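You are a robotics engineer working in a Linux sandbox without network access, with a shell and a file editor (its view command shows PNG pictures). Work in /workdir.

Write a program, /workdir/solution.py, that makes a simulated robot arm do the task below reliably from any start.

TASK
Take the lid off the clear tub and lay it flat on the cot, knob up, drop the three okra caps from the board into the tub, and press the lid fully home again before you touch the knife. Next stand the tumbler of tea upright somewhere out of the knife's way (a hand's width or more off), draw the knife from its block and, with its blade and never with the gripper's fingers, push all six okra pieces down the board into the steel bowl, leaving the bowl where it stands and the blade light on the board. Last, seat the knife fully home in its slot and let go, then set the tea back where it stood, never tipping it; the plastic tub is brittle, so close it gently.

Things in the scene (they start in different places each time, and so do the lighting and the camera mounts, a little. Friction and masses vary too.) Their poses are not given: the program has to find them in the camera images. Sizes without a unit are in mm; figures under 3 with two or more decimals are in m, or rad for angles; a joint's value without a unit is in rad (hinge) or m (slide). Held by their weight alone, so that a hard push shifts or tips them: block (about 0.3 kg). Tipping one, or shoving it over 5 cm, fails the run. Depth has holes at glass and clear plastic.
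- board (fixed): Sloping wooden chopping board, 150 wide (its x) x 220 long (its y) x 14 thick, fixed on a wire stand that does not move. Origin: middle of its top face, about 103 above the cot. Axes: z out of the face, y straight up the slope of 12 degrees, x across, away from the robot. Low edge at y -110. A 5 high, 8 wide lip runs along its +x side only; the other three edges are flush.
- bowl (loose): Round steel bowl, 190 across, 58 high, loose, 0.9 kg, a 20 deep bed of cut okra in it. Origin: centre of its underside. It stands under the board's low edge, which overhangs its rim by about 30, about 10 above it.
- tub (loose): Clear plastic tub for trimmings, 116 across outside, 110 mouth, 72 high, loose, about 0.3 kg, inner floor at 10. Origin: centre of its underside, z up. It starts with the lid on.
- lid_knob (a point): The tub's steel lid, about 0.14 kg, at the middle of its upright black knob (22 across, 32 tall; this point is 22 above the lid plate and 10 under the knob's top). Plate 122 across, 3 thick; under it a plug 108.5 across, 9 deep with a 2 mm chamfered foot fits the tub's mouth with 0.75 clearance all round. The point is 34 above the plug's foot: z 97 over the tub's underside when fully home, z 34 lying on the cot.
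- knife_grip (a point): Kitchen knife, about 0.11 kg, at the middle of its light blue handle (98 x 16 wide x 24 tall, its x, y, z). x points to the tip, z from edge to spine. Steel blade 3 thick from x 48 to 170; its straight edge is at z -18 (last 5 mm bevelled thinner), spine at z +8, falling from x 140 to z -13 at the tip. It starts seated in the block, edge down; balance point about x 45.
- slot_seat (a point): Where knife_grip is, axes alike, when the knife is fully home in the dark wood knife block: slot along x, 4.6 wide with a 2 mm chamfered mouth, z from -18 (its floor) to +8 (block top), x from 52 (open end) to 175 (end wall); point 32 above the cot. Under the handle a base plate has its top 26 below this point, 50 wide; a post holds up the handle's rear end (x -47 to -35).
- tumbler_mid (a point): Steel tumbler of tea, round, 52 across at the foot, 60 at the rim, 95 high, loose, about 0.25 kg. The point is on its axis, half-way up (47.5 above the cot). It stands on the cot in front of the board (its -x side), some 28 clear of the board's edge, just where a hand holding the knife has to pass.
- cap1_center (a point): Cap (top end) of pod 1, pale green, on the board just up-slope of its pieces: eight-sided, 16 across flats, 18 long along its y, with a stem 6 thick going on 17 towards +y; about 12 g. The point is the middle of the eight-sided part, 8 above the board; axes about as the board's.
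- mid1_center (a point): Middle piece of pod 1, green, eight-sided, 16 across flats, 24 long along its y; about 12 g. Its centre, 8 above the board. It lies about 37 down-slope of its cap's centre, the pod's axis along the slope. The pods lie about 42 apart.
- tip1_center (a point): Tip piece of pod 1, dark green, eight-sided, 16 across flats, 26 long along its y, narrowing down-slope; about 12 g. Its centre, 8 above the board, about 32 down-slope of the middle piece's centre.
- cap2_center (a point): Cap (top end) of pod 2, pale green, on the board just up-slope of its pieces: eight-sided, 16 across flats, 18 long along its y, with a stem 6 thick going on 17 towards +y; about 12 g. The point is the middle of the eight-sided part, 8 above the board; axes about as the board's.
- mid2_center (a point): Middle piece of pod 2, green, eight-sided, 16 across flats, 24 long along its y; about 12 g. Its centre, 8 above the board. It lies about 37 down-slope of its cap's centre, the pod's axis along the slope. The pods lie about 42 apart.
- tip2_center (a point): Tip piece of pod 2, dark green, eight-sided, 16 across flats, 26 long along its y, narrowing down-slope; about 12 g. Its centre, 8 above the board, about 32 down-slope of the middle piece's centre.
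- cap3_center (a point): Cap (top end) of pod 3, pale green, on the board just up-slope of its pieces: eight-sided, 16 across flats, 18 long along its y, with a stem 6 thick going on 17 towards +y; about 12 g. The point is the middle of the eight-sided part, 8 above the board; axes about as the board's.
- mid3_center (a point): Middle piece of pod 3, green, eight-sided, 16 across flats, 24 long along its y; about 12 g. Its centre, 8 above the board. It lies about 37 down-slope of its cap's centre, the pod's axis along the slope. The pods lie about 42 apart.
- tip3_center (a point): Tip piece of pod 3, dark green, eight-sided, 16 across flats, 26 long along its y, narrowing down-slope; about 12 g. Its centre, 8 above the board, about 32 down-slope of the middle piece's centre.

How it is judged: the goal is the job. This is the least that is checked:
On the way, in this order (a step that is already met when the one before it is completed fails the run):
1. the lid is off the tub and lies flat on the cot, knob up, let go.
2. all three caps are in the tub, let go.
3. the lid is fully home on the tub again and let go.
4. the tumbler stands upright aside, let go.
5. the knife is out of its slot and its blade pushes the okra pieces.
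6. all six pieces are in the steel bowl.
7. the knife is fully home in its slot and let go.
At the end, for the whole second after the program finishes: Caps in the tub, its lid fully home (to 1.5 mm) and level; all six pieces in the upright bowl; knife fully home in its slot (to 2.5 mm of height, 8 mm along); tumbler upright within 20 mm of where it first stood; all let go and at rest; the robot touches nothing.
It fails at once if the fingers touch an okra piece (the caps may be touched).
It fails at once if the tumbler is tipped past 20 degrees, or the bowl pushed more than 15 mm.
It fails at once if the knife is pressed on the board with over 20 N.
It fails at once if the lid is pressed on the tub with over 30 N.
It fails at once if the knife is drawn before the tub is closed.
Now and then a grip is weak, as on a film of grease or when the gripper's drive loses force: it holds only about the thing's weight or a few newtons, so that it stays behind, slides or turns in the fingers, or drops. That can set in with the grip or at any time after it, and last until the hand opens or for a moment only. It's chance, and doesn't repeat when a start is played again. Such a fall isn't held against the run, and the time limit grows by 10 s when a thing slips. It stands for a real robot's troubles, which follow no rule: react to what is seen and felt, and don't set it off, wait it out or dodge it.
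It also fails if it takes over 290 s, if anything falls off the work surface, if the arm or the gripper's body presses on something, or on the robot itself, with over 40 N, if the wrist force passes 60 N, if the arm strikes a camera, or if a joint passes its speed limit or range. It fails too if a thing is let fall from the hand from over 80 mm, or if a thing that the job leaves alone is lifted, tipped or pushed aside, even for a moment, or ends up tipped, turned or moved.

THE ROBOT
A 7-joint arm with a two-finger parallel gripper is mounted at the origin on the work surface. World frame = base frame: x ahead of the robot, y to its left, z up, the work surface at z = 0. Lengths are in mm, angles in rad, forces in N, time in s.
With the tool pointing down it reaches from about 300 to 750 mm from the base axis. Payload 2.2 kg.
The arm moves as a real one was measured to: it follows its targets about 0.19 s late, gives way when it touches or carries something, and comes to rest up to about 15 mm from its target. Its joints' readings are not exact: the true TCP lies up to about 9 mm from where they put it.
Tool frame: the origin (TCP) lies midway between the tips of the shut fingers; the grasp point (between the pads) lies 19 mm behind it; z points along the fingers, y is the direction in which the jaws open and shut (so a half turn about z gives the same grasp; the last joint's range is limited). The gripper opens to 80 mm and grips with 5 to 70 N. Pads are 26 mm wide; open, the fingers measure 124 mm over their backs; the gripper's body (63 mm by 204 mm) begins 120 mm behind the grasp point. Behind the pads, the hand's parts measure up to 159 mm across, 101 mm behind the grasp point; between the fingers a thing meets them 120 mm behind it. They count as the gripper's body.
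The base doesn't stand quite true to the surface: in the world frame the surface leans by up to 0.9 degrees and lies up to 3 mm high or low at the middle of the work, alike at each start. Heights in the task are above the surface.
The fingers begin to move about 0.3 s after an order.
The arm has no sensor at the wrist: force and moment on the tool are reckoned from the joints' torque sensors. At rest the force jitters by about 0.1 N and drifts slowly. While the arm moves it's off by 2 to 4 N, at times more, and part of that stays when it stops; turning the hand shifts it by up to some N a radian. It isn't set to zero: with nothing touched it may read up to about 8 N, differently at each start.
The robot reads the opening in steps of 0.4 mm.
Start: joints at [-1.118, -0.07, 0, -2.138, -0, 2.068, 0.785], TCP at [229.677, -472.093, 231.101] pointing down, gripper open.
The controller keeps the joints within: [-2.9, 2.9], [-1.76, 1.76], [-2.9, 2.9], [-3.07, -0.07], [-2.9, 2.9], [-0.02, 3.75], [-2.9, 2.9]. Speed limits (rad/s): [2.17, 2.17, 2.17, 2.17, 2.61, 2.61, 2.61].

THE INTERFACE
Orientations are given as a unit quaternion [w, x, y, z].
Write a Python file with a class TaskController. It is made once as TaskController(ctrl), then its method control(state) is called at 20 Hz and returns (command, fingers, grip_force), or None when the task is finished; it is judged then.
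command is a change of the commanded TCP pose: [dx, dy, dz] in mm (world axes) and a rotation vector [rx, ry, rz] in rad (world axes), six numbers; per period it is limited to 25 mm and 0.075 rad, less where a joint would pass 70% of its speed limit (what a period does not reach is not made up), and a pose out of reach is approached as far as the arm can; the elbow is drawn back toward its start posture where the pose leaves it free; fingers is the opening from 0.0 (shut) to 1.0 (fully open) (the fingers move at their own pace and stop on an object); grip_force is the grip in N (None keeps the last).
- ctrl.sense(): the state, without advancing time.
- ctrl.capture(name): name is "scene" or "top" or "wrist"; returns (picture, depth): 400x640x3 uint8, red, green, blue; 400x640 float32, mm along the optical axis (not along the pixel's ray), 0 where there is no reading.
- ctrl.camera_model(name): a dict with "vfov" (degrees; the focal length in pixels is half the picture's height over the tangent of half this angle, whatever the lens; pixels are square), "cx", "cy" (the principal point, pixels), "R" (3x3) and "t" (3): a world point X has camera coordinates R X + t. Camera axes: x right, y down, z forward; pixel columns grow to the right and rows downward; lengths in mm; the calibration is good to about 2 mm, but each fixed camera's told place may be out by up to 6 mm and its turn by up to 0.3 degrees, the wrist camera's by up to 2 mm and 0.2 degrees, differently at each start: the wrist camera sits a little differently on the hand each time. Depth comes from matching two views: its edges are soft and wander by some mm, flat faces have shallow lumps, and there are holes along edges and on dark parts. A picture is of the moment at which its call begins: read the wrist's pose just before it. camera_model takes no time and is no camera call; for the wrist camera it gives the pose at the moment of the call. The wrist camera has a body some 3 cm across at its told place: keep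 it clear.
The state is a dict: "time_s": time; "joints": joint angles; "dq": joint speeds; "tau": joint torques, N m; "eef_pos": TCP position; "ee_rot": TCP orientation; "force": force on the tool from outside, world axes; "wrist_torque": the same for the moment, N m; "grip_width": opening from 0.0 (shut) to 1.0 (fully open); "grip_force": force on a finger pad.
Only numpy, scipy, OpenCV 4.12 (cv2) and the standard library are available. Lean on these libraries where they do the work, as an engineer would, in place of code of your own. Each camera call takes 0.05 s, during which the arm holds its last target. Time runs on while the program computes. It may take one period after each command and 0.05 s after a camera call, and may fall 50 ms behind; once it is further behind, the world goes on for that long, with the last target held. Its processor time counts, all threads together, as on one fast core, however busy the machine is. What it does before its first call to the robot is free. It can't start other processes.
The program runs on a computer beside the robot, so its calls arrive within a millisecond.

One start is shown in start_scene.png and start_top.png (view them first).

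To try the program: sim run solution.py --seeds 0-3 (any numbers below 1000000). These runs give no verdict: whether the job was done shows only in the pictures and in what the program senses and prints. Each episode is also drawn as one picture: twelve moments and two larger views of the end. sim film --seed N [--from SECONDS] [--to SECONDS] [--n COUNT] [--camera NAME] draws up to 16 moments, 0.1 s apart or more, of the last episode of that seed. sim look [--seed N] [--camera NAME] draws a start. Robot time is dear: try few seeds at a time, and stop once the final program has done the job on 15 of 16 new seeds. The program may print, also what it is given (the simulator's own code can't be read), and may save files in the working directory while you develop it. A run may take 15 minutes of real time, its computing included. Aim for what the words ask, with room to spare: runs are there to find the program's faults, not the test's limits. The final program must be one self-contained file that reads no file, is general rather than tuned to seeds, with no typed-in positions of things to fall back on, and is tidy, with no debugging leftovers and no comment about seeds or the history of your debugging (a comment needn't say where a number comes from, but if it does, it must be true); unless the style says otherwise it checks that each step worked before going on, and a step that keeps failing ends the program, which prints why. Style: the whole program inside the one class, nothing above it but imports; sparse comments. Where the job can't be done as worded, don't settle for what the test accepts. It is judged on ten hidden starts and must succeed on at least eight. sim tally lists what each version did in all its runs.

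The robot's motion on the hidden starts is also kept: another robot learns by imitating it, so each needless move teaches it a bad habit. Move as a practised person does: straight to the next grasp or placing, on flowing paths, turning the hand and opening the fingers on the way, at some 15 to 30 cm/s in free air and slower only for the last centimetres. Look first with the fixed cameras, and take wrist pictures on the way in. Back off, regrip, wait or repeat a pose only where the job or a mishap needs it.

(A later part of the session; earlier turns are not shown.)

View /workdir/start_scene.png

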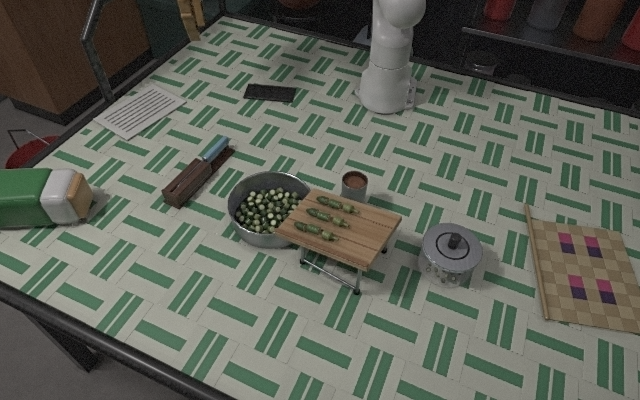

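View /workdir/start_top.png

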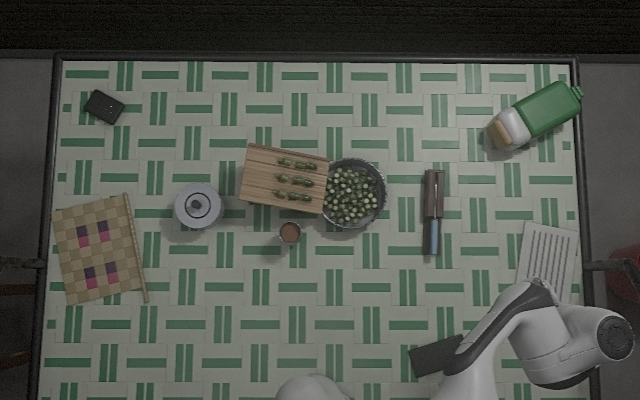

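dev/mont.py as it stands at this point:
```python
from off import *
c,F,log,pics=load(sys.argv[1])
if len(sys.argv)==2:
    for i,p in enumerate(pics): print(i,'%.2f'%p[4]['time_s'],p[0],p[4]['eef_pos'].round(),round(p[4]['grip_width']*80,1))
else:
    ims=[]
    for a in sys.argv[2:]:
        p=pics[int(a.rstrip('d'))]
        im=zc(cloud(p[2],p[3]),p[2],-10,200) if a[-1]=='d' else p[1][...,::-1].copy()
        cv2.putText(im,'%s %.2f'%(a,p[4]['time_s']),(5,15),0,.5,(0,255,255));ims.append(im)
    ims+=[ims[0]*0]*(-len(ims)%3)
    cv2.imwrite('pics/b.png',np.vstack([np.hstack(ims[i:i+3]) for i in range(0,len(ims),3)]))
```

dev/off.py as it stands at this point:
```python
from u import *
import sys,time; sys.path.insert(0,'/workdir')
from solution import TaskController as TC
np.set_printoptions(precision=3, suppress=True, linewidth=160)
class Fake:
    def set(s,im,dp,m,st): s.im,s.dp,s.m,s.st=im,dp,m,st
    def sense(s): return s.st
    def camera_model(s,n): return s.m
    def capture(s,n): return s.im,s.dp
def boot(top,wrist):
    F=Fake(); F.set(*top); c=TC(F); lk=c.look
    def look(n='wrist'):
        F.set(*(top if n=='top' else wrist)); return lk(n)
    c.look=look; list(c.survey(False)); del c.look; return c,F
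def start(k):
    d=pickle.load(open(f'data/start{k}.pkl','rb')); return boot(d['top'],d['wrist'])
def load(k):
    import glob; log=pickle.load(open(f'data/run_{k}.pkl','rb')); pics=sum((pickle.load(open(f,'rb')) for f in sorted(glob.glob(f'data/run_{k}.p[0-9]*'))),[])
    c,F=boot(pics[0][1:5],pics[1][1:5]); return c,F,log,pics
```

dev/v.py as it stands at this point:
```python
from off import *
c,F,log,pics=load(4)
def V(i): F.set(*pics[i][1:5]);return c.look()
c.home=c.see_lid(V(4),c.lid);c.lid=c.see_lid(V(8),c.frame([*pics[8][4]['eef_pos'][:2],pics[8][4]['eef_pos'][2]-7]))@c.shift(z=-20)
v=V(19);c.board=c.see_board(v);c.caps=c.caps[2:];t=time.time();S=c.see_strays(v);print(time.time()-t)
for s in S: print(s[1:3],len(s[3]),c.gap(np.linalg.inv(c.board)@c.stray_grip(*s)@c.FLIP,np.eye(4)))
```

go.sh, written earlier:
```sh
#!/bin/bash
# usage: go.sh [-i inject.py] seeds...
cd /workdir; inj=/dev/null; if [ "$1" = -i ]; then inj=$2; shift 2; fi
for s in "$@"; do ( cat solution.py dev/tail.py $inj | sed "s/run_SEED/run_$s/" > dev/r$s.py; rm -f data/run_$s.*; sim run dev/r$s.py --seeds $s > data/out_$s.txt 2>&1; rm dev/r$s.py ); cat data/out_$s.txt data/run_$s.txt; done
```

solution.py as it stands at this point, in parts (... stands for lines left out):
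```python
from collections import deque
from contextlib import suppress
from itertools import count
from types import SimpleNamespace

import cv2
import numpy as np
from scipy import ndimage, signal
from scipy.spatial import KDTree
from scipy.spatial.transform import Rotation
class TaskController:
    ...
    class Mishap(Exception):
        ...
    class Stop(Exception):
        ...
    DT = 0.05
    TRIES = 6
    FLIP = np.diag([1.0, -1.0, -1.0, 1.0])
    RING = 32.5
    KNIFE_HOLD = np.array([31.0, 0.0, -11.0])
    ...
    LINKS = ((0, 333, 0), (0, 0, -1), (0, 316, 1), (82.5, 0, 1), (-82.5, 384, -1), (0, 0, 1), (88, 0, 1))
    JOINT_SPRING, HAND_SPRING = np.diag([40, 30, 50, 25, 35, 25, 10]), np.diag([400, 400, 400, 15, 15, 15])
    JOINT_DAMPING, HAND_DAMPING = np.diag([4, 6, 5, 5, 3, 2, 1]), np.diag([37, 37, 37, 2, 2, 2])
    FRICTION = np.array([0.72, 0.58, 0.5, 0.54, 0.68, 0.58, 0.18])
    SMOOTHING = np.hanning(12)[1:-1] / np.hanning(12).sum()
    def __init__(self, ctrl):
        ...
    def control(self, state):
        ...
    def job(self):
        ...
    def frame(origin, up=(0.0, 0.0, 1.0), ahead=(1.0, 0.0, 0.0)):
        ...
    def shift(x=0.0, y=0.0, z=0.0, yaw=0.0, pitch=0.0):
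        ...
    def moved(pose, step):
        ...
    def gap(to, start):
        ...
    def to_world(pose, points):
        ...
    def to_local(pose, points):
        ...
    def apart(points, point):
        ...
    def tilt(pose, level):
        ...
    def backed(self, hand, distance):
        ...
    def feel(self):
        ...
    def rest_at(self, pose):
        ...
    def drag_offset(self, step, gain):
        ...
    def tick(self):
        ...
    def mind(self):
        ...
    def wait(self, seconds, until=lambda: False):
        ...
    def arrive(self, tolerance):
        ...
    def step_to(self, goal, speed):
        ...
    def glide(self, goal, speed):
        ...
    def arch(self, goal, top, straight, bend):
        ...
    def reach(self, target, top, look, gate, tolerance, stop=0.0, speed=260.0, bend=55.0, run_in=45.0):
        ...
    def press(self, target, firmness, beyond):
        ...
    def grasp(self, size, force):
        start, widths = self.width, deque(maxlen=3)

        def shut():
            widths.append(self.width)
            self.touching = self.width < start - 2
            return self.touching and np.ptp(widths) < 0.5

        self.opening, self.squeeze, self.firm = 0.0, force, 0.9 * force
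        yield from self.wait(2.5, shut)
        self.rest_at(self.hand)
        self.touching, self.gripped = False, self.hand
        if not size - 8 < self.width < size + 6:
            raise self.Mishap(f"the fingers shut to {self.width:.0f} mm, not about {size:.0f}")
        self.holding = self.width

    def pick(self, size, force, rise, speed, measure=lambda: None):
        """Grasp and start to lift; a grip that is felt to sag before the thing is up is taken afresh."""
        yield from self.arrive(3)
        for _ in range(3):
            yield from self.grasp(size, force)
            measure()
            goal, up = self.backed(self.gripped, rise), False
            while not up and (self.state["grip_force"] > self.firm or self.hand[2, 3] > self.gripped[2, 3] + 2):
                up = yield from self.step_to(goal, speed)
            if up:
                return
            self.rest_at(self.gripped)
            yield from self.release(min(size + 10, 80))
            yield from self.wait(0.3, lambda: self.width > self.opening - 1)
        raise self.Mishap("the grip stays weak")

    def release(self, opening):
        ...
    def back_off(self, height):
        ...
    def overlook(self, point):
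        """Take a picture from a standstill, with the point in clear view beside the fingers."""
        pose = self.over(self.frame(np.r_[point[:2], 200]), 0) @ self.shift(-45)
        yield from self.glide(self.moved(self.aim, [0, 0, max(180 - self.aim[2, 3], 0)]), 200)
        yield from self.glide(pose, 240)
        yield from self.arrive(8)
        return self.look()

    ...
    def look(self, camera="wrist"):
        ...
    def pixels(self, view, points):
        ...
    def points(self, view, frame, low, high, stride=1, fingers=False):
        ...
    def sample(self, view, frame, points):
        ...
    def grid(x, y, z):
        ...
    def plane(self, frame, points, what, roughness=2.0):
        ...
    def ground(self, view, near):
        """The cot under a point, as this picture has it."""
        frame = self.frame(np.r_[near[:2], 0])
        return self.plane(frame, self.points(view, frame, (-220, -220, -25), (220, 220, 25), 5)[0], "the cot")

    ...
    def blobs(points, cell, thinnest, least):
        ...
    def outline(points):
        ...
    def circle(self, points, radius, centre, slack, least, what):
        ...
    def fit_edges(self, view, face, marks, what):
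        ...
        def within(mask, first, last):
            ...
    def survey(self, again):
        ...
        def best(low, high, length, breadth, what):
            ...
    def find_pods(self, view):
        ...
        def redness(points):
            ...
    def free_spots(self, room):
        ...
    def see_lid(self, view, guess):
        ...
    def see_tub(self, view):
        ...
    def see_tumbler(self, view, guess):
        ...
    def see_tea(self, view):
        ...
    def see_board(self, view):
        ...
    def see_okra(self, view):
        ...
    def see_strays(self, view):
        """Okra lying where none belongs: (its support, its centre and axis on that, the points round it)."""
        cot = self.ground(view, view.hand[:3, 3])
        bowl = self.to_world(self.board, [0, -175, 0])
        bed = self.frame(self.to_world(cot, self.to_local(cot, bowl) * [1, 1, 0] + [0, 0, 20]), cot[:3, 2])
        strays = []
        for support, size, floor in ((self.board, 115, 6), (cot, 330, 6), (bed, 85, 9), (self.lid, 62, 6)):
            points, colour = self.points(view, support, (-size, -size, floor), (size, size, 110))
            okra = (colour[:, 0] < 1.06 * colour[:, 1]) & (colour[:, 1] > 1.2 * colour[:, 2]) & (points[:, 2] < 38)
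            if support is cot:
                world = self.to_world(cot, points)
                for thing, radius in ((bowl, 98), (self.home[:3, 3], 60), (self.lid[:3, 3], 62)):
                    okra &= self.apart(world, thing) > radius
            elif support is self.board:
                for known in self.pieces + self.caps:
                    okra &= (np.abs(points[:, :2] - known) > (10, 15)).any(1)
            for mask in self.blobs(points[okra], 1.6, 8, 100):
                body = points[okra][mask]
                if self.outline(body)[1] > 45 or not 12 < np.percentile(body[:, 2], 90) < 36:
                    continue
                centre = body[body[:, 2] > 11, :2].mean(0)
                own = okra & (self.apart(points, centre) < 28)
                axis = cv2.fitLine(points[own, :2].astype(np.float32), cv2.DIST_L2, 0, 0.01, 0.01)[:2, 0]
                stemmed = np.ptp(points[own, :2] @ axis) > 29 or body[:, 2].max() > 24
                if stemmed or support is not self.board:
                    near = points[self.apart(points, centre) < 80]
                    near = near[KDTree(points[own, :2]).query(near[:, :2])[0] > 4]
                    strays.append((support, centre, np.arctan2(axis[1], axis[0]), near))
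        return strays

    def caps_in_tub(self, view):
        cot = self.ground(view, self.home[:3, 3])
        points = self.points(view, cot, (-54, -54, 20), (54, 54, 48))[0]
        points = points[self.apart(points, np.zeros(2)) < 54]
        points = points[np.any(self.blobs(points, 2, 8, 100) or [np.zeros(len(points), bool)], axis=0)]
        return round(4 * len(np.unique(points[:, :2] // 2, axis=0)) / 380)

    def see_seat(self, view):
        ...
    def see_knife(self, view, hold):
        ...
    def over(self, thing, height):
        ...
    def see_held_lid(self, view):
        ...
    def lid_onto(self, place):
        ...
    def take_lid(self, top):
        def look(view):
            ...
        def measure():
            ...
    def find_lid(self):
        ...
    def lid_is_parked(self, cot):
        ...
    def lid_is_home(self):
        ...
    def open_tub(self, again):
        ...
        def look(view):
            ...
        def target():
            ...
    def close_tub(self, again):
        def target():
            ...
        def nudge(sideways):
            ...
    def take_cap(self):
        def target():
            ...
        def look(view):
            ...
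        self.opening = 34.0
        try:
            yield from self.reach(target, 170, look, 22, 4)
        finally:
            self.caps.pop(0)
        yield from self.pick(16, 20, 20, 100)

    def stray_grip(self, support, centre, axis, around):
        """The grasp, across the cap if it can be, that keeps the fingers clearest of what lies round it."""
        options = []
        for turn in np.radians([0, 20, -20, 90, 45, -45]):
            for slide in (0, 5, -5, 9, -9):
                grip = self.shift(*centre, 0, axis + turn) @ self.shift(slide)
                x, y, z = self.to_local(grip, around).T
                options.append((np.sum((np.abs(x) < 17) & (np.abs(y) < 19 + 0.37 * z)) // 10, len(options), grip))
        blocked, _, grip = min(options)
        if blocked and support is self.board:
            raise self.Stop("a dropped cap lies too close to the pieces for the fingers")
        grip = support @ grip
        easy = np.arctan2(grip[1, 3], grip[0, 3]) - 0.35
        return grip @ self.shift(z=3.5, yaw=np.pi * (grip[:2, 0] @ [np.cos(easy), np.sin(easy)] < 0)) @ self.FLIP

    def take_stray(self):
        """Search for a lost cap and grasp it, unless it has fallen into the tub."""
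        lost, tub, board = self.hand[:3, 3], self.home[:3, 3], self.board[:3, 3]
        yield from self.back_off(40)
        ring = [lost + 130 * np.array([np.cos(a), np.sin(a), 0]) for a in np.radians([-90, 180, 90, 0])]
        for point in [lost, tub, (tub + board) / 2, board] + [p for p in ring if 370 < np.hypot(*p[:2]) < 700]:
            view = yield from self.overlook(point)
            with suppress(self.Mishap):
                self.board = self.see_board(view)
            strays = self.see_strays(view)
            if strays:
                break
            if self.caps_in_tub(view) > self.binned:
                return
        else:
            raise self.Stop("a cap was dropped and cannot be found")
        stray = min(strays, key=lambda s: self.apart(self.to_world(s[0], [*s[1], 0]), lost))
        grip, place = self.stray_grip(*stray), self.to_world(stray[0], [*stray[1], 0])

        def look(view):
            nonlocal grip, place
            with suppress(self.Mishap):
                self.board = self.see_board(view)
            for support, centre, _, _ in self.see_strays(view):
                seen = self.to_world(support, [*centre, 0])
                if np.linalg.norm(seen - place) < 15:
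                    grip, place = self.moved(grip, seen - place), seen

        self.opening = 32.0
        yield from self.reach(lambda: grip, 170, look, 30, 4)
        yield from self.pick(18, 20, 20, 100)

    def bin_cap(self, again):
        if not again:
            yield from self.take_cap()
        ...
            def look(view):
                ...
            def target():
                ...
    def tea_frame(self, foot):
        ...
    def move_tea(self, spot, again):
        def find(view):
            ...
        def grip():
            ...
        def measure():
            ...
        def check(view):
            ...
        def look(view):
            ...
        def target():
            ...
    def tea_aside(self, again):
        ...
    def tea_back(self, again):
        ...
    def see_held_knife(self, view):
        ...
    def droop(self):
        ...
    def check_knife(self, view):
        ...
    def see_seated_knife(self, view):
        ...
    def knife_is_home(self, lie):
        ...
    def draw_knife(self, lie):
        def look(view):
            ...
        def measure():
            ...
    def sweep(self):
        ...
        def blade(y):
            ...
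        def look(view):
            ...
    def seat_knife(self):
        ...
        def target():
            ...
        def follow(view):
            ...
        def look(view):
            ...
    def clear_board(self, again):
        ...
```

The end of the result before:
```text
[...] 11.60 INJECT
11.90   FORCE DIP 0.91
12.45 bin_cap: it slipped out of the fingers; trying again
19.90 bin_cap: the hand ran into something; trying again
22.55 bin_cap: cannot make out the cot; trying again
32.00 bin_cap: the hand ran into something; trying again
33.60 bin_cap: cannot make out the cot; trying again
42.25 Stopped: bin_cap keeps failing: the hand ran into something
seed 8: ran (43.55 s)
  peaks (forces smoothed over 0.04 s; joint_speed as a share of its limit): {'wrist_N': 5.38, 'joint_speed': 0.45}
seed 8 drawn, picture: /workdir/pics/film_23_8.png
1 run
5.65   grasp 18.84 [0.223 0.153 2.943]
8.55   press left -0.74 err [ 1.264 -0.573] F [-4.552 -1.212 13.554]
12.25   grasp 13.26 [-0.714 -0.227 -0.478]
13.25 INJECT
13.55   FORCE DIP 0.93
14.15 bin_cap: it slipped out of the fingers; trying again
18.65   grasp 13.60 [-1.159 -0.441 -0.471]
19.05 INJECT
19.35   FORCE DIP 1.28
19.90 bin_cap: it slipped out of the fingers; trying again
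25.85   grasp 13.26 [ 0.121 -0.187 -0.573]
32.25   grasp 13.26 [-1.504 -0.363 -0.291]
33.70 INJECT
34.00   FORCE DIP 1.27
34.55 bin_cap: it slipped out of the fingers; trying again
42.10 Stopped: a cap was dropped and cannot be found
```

```bash
cd /workdir; python3 dev/mont.py 6 | tail -n +12; python3 dev/mont.py 8 | tail -12; python3 dev/mont.py 8 -9 -8 -7 -6 -2 -1; cp pics/b.png pics/c.png; python3 dev/mont.py 6 12 13 14 15 16 17 18 19 20 
```

View /workdir/pics/b.png

View /workdir/pics/c.png

```text
11 8.75 job/bin_cap/take_cap/reach/look [546.  -5. 171.] 33.8
12 9.00 job/bin_cap/take_cap/reach/look [564.  34. 158.] 33.8
13 13.60 job/bin_cap/take_stray/overlook/look [ 570. -211.  201.] 0.3
14 14.55 job/bin_cap/take_stray/overlook/look [ 548. -314.  200.] 0.3
15 15.90 job/bin_cap/take_stray/overlook/look [ 580. -117.  200.] 0.3
16 16.95 job/bin_cap/take_stray/reach/look [581. -93. 186.] 32.1
17 18.60 job/bin_cap/take_stray/reach/look [585. -61. 129.] 32.1
18 19.60 job/bin_cap/take_stray/reach/look [586. -61.  89.] 32.1
19 22.55 job/bin_cap/take_stray/overlook/look [587. -22. 196.] 32.1
20 23.60 job/bin_cap/take_stray/overlook/look [584.  19. 206.] 32.1
21 25.55 job/bin_cap/take_stray/overlook/look [ 548. -315.  201.] 32.1
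22 26.90 job/bin_cap/take_stray/overlook/look [ 580. -120.  200.] 32.1
23 28.25 job/bin_cap/take_stray/overlook/look [605.  85. 200.] 32.1
24 29.55 job/bin_cap/take_stray/overlook/look [ 586. -101.  201.] 32.1
25 30.25 job/bin_cap/take_stray/reach/look [588. -89. 187.] 32.1
26 31.20 job/bin_cap/take_stray/reach/look [595. -67. 129.] 32.1
27 31.80 job/bin_cap/take_stray/reach/look [597. -65.  89.] 32.1
28 33.60 job/bin_cap/take_stray/overlook/look [598. -25. 195.] 32.1
29 34.65 job/bin_cap/take_stray/overlook/look [596.  16. 205.] 32.1
30 36.55 job/bin_cap/take_stray/overlook/look [ 549. -311.  200.] 32.1
31 37.90 job/bin_cap/take_stray/overlook/look [ 580. -120.  200.] 32.1
32 39.25 job/bin_cap/take_stray/overlook/look [606.  84. 200.] 32.1
33 40.55 job/bin_cap/take_stray/overlook/look [ 595. -104.  201.] 32.1
34 41.15 job/bin_cap/take_stray/reach/look [597. -94. 188.] 32.1
35 41.80 job/bin_cap/take_stray/reach/look [595. -68. 130.] 32.1
36 42.25  [596. -66.  86.] 32.1
37 42.30  [596. -66.  87.] 32.1
33 33.45 job/bin_cap/reach/look [560. 215. 164.] 13.3
34 33.85 job/bin_cap/reach/look [511. 289. 148.] 13.3
35 34.10 job/bin_cap/reach/look [499. 308. 108.] 19.5
36 35.95 job/bin_cap/take_stray/overlook/look [485. 338. 198.] 0.3
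37 36.50 job/bin_cap/take_stray/overlook/look [490. 350. 202.] 0.3
38 37.50 job/bin_cap/take_stray/overlook/look [542. 247. 200.] 0.3
39 38.50 job/bin_cap/take_stray/overlook/look [588. 135. 202.] 0.3
40 39.55 job/bin_cap/take_stray/overlook/look [492. 215. 202.] 0.3
41 40.85 job/bin_cap/take_stray/overlook/look [349. 335. 201.] 0.3
42 42.10 job/bin_cap/take_stray/overlook/look [468. 465. 198.] 0.3
43 42.15  [470. 467. 197.] 0.3
44 42.20  [471. 468. 197.] 0.3
```

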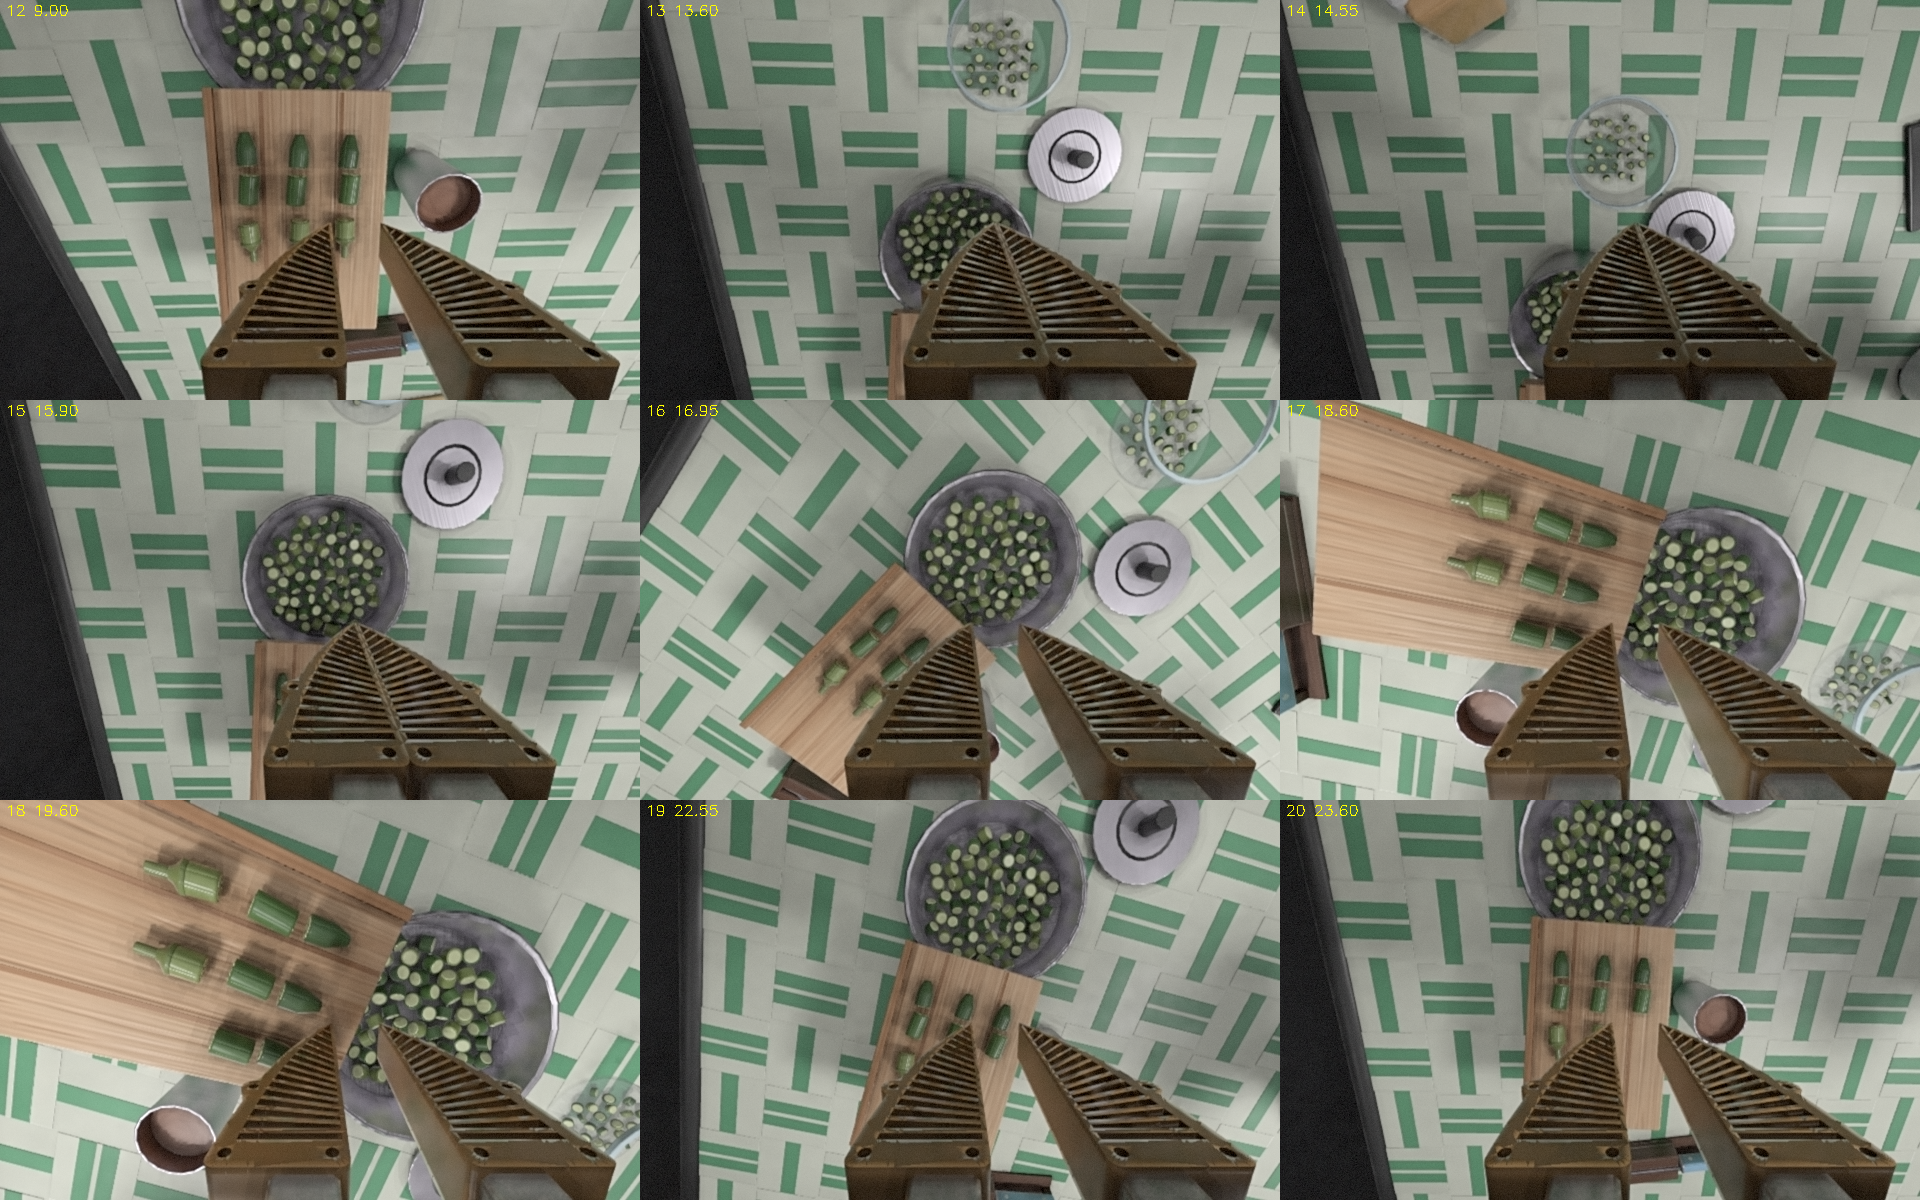

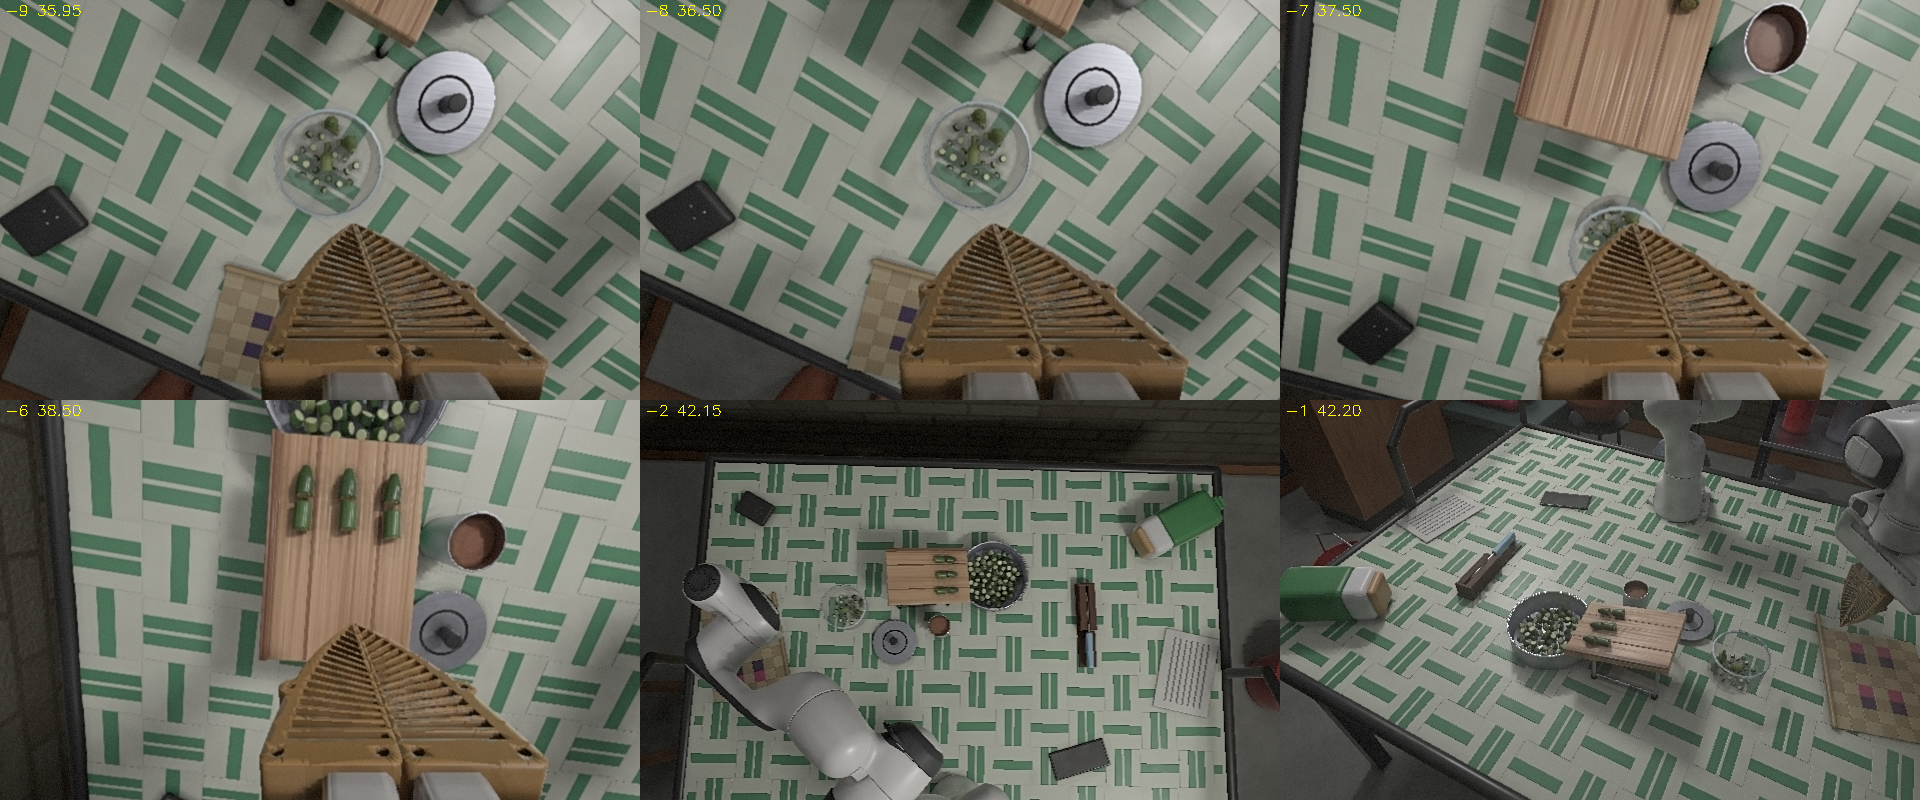

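```bash
cd /workdir; python3 - <<'E'
s=open('solution.py').read()
def rep(a,b,n=1):
    global s
    assert s.count(a)>=1,a
    s=s.replace(a,b)
rep('''        return self.plane(frame, self.points(view, frame, (-220, -220, -25), (220, 220, 25), 5)[0], "the cot")
''','''        points = self.points(view, frame, (-220, -220, -25), (220, 220, 25), 5)[0]
        if len(points):
            points = points[points[:, 2] < np.percentile(points[:, 2], 25) + 11]
        return self.plane(frame, points, "the cot")
''')
rep('''        points = points[np.any(self.blobs(points, 2, 8, 100) or [np.zeros(len(points), bool)], axis=0)]
        return round(4 * len(np.unique(points[:, :2] // 2, axis=0)) / 380)
''','''        areas = [4 * len(np.unique(points[mask, :2] // 2, axis=0)) for mask in self.blobs(points, 2, 8, 100)]
        return sum(max(1, int(area / 380 + 0.55)) for area in areas)
''')
rep("@ self.shift(-45)","@ self.shift(-80)")
a=s.index("    def stray_grip(");b=s.index("    def take_stray(")
s=s[:a]+'''    def stray_grip(self, support, centre, axis, around):
        """A grasp and an opening that keep the fingers clear: upright and across the cap if it can be."""
        around, options = around[::len(around) // 1500 + 1], []
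        for turn, lean, slide in product((0, 25, -25, 90, 55, -55), (0, 0.45, -0.45), (0, 6, -6, 10, -10)):
            opening = 30.0 if abs(turn) < 30 else 46.0
            grip = self.shift(*centre, 3.5 + 9 * abs(lean), axis + np.radians(turn), lean) @ self.shift(slide)
            x, y, z = self.to_local(grip, around).T
            blocked = np.sum((np.abs(x) < 17) & (np.abs(y) < opening / 2 + 3 + 0.37 * z) & (z > 0)) // 3
            options.append((blocked, abs(turn) + 70 * abs(lean) + 3 * abs(slide), opening, support @ grip))
        blocked, _, opening, grip = min(options, key=lambda option: option[:2])
        if blocked > (0 if support is self.board else 8):
            raise self.Stop("a dropped cap lies where the fingers cannot get at it")
        easy = np.arctan2(grip[1, 3], grip[0, 3]) - 0.35
        return grip @ self.shift(yaw=np.pi * (grip[:2, 0] @ [np.cos(easy), np.sin(easy)] < 0)) @ self.FLIP, opening

'''+s[b:]
rep("from itertools import count","from itertools import count, product")
rep("        grip, place = self.stray_grip(*stray), self.to_world(stray[0], [*stray[1], 0])\n","        (grip, self.opening), place = self.stray_grip(*stray), self.to_world(stray[0], [*stray[1], 0])\n")
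rep("        self.opening = 32.0\n","")
rep("self.pick(18, 20, 20, 100)","self.pick(18 if self.opening < 40 else 28, 20, 20, 100)")
rep("size - 8 < self.width < size + 6","0.4 * size < self.width < size + 9")
rep("yield from self.release(min(size + 10, 80))","yield from self.release(wide)")
rep("        yield from self.arrive(3)\n        for _ in range(3):","        wide = min(self.opening, size + 14)\n        yield from self.arrive(3)\n        for _ in range(3):")
rep('''                    near = points[self.apart(points, centre) < 80]
                    near = near[KDTree(points[own, :2]).query(near[:, :2])[0] > 4]
''','''                    near = points[self.apart(points, centre) < 80]
                    near = near[(KDTree(points[own, :2]).query(near[:, :2])[0] > 4) | (near[:, 2] > 38)]
''')
open('solution.py','w').write(s)
E
cat > dev/v.py <<'E'
from off import *
c,F,log,pics=load(6)
def V(i): F.set(*pics[i][1:5]);return c.look()
c.home=c.see_lid(V(4),c.lid);c.lid=c.frame([440,-235,15]);c.caps=c.caps[1:]
R=[]
for i in (13,15,16,17,18,19,20,22,24):
  v=V(i)
  try:c.board=c.see_board(v)
  except Exception as e:print(e)
  for s in c.see_strays(v):
    t=time.time()
    try: g,o=c.stray_grip(*s);g=c.gap(np.linalg.inv(c.board)@g@c.FLIP,np.eye(4))
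    except Exception as e:g=o=e
    print(i,s[0][2,3].round(),c.to_local(c.board,c.to_world(s[0],[*s[1],0])),s[2],g,o,time.time()-t)
  if i in (15,17,24):
    G=c.ground(v,v.hand[:3,3]);m=pics[i][3];P=c.to_local(G,cloud(pics[i][2],m));o=c.to_world(c.board,[0,-150,-45])
    R.append(np.vstack([ortho(x,m,o,np.eye(3),100,100,.35) for x in (pics[i][1][...,::-1].copy(),zc(P,pics[i][2],15,60))]))
cv2.imwrite('pics/b.png',np.hstack(R))
c,F,log,pics=load(8);c.home=c.see_lid(V(4),c.lid)
print([c.caps_in_tub(V(i)) for i in (36,37,38)])
E
python3 dev/v.py
```

View /workdir/pics/b.png

```text
cannot see the board
15 27.0 [ -11.828 -122.752  -58.514] 0.32410255 [ -20.274 -125.122  -54.724   -0.155   -0.409    0.411] 30.0 0.004961252212524414
16 28.0 [ -14.165 -119.069  -59.257] -0.18383372 [ -14.911 -123.277  -53.313    0.228    0.156   -1.693] 46.0 0.005114078521728516
24 28.0 [ -19.208 -119.901  -59.354] -0.53110385 [ -17.984 -127.965  -54.374    0.156    0.216   -1.429] 46.0 0.004663705825805664
[3, 3, 0]
```

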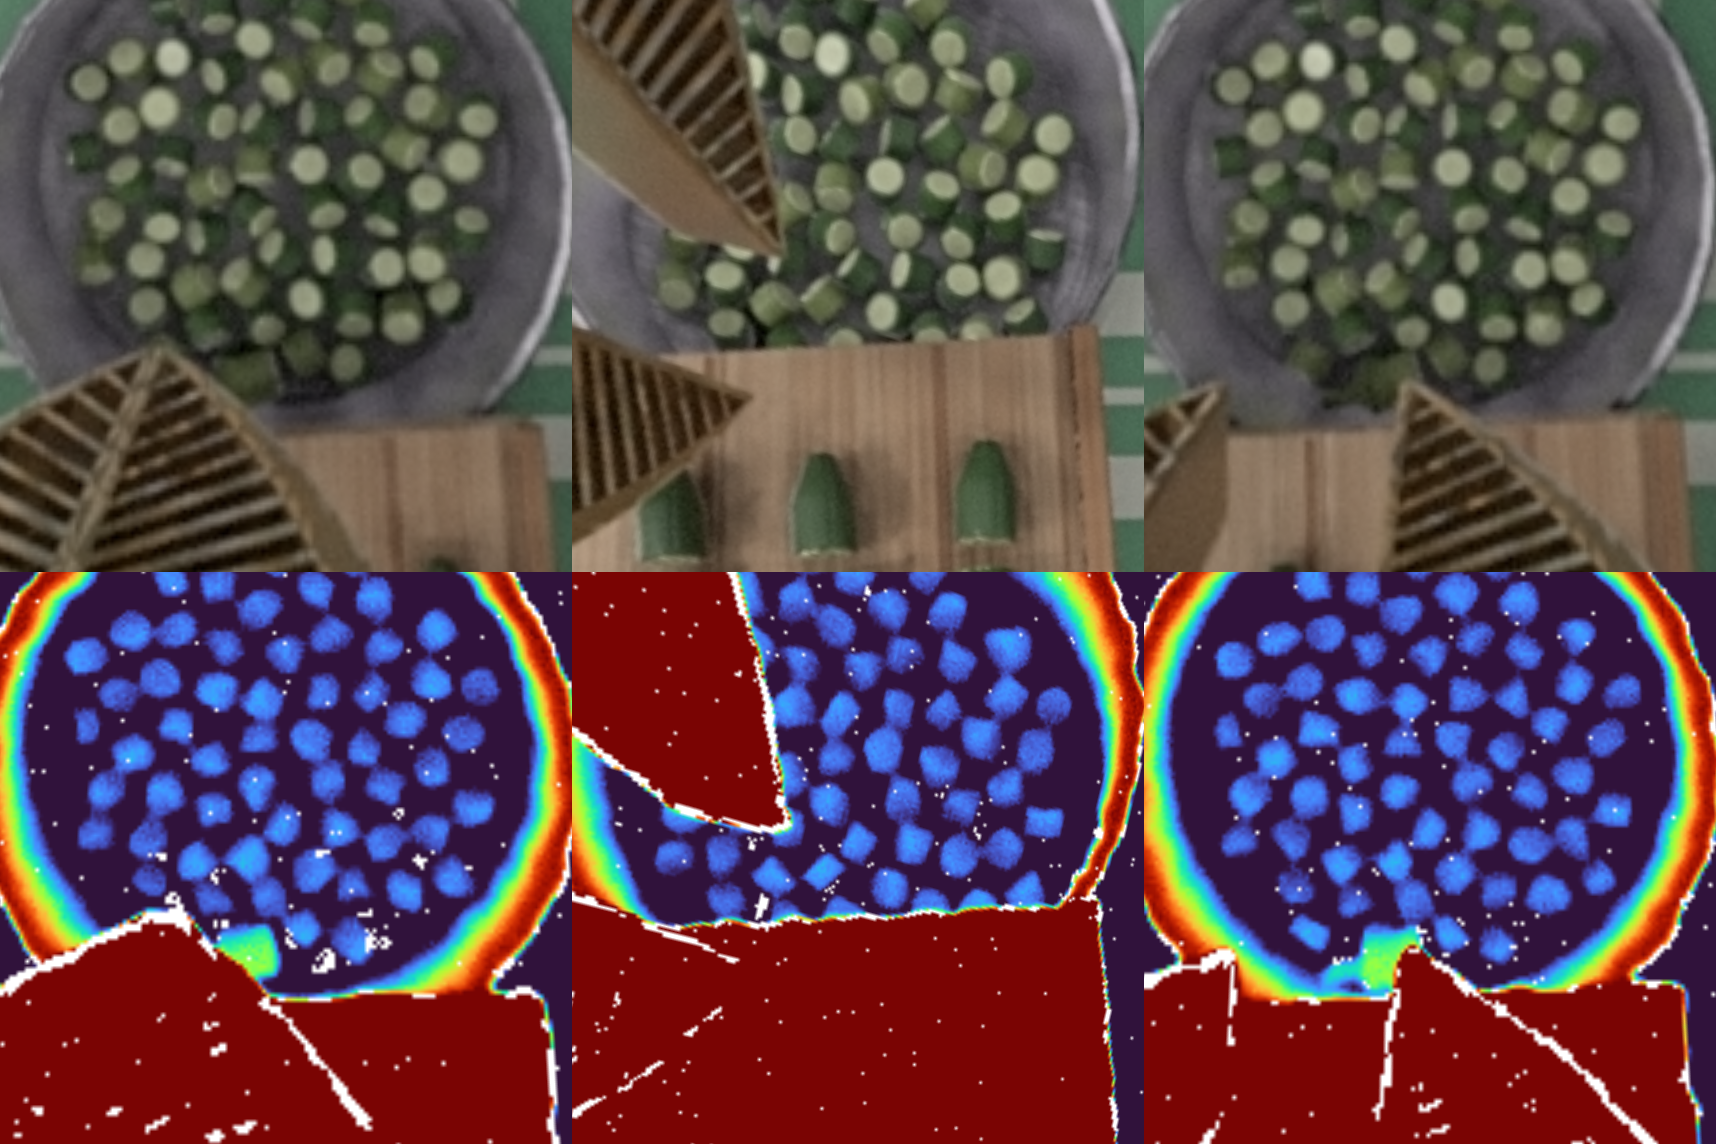

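```bash
cd /workdir; python3 - <<'E'
s=open('solution.py').read()
def rep(a,b,n=1):
    global s
    assert s.count(a)>=1,a
    s=s.replace(a,b)
rep('''        around, options = around[::len(around) // 1500 + 1], []
''','''        known = [(x, y, 10) for x, y in self.pieces for _ in range(30)]
        if support is not self.board:
            known = np.vstack([known] + [self.grid(75, 110, z)[::3, ::3].reshape(-1, 3) for z in (0, -14)])
        around = np.vstack([around[::len(around) // 1500 + 1], self.to_local(support, self.to_world(self.board, known))])
        options = []
''')
rep("else 46.0","else 52.0")
rep("(0, 0.45, -0.45)","(0, 0.3, -0.3, 0.55, -0.55)")
rep("        for point in [lost, tub, (tub + board) / 2, board] + ","        way = [(tub + board) / 2, self.to_world(self.board, [0, -205, 0]), tub, board]\n        for point in [lost, *sorted(way, key=lambda p: self.apart(p, lost))] + ")
open('solution.py','w').write(s)
E
cat > dev/i_base.py <<'E'
def _inject(s,st,r,names):
    k=s.__dict__.setdefault('_k',{}); t=st['time_s']; p=st['eef_pos']
    for i,(stage,cond,mm,dur) in enumerate(PLAN):
        if i not in k and stage in names and s.holding and 'release' not in names and all(t>t0+1.5 for t0 in k.values()) and cond(s,p,np.linalg.norm(p[:2]-s.gripped[:2,3]),p[2]-s.gripped[2,3]):
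            k[i]=t; print('INJECT',stage); break
    for i,t0 in k.items():
        if t0<=t<t0+PLAN[i][3]-.01 and r[1]==0: return r[0],PLAN[i][2]/80,r[2]
    return r
E
mk(){ cat dev/i_base.py > dev/$1.py; echo "PLAN=$2" >> dev/$1.py; }
mk iA "[('bin_cap',lambda s,p,d,h:d>75,18,.2),('tea_aside',lambda s,p,d,h:d>25,61,.15),('clear_board',lambda s,p,d,h:h>2,16.3,.15)]"
mk iB "[('open_tub',lambda s,p,d,h:h>3,23,.3),('close_tub',lambda s,p,d,h:h>75,23,.3),('sweep',lambda s,p,d,h:h>90,16.0,.1)]"
(dev/go.sh -i dev/iA.py 6 > data/A.txt &  dev/go.sh -i dev/iB.py 9 > data/B.txt; wait); cat data/A.txt data/B.txt
```

```text
seed 6: ran (93.72 s, 0.23 s of it while the program computed)
  peaks (forces smoothed over 0.04 s; joint_speed as a share of its limit): {'wrist_N': 8.79, 'joint_speed': 0.42}
seed 6 drawn, picture: /workdir/pics/film_25_6.png
1 run
3.55   grasp 18.84 [-0.197 -0.139  0.059]
6.35   press left -0.40 err [0.849 0.051] F [-2.669  3.247 11.765]
10.55   grasp 13.26 [ 0.297 -0.235 -0.382]
11.55 INJECT bin_cap
11.85   FORCE DIP 1.03
12.25 bin_cap: it slipped out of the fingers; trying again
19.50   grasp 16.05 [-1.888  2.278 -0.303]
27.95 bin_cap: the fingers shut to 27 mm, not about 16; trying again
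32.00   grasp 13.26 [0.254 0.016 0.562]
39.55   grasp 13.26 [ 0.026 -0.068 -0.021]
46.10   grasp 18.84 [ 0.727 -0.233 -0.466]
49.60   press left 0.09 err [-0.176 -0.356] F [-0.836  1.102  4.007]
49.60   lid [-0.436  0.116  0.119] 0.13
50.05   lid [-0.458  0.029  0.17 ] 0.06
54.15   grasp 56.16 [ 0.643 -0.059 -1.105]
55.35 INJECT tea_aside
55.65   FORCE DIP 0.78
55.70 tea_aside: the grip went weak; trying again
56.15   press left 20.34 err [-1.256 -1.022] F [-1.03   2.072  4.409]
59.60   grasp 55.46 [ 0.105 -0.533 -0.97 ]
62.30   press left -0.27 err [0.252 0.437] F [-1.537  1.544  5.319]
66.85   grasp 13.60 [ 0.307  0.185 -0.451]
67.35 INJECT clear_board
67.65   FORCE DIP 6.61
67.70 clear_board: the grip went weak; trying again
67.70   FORCE DIP 0.00
67.95 clear_board: it slipped out of the fingers; trying again
72.25   grasp 13.60 [-0.045 -0.214 -0.362]
82.67   press left 0.98 err [0.21  0.149] F [-1.986 -1.234  6.78 ]
83.22   knife [-1.159  0.18  -0.002]
87.47   grasp 55.46 [ 0.078 -1.029 -0.884]
90.72   press left 0.46 err [-0.543 -0.461] F [-1.41  -0.377  4.097]
90.72   tea off [0.526 0.536]
seed 9: ran (11.86 s, 0.11 s of it while the program computed)
  peaks (forces smoothed over 0.04 s; joint_speed as a share of its limit): {'wrist_N': 2.8, 'joint_speed': 0.31}
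seed 9 drawn, picture: /workdir/pics/film_24_9.png
1 run
5.40   grasp 18.84 [-0.422  0.26   2.301]
5.95 INJECT open_tub
6.25   FORCE DIP 2.02
6.30   FORCE DIP 0.00
6.70 open_tub: it slipped out of the fingers; trying again
10.30 Stopped: the lid was dropped and cannot be found knob up
```

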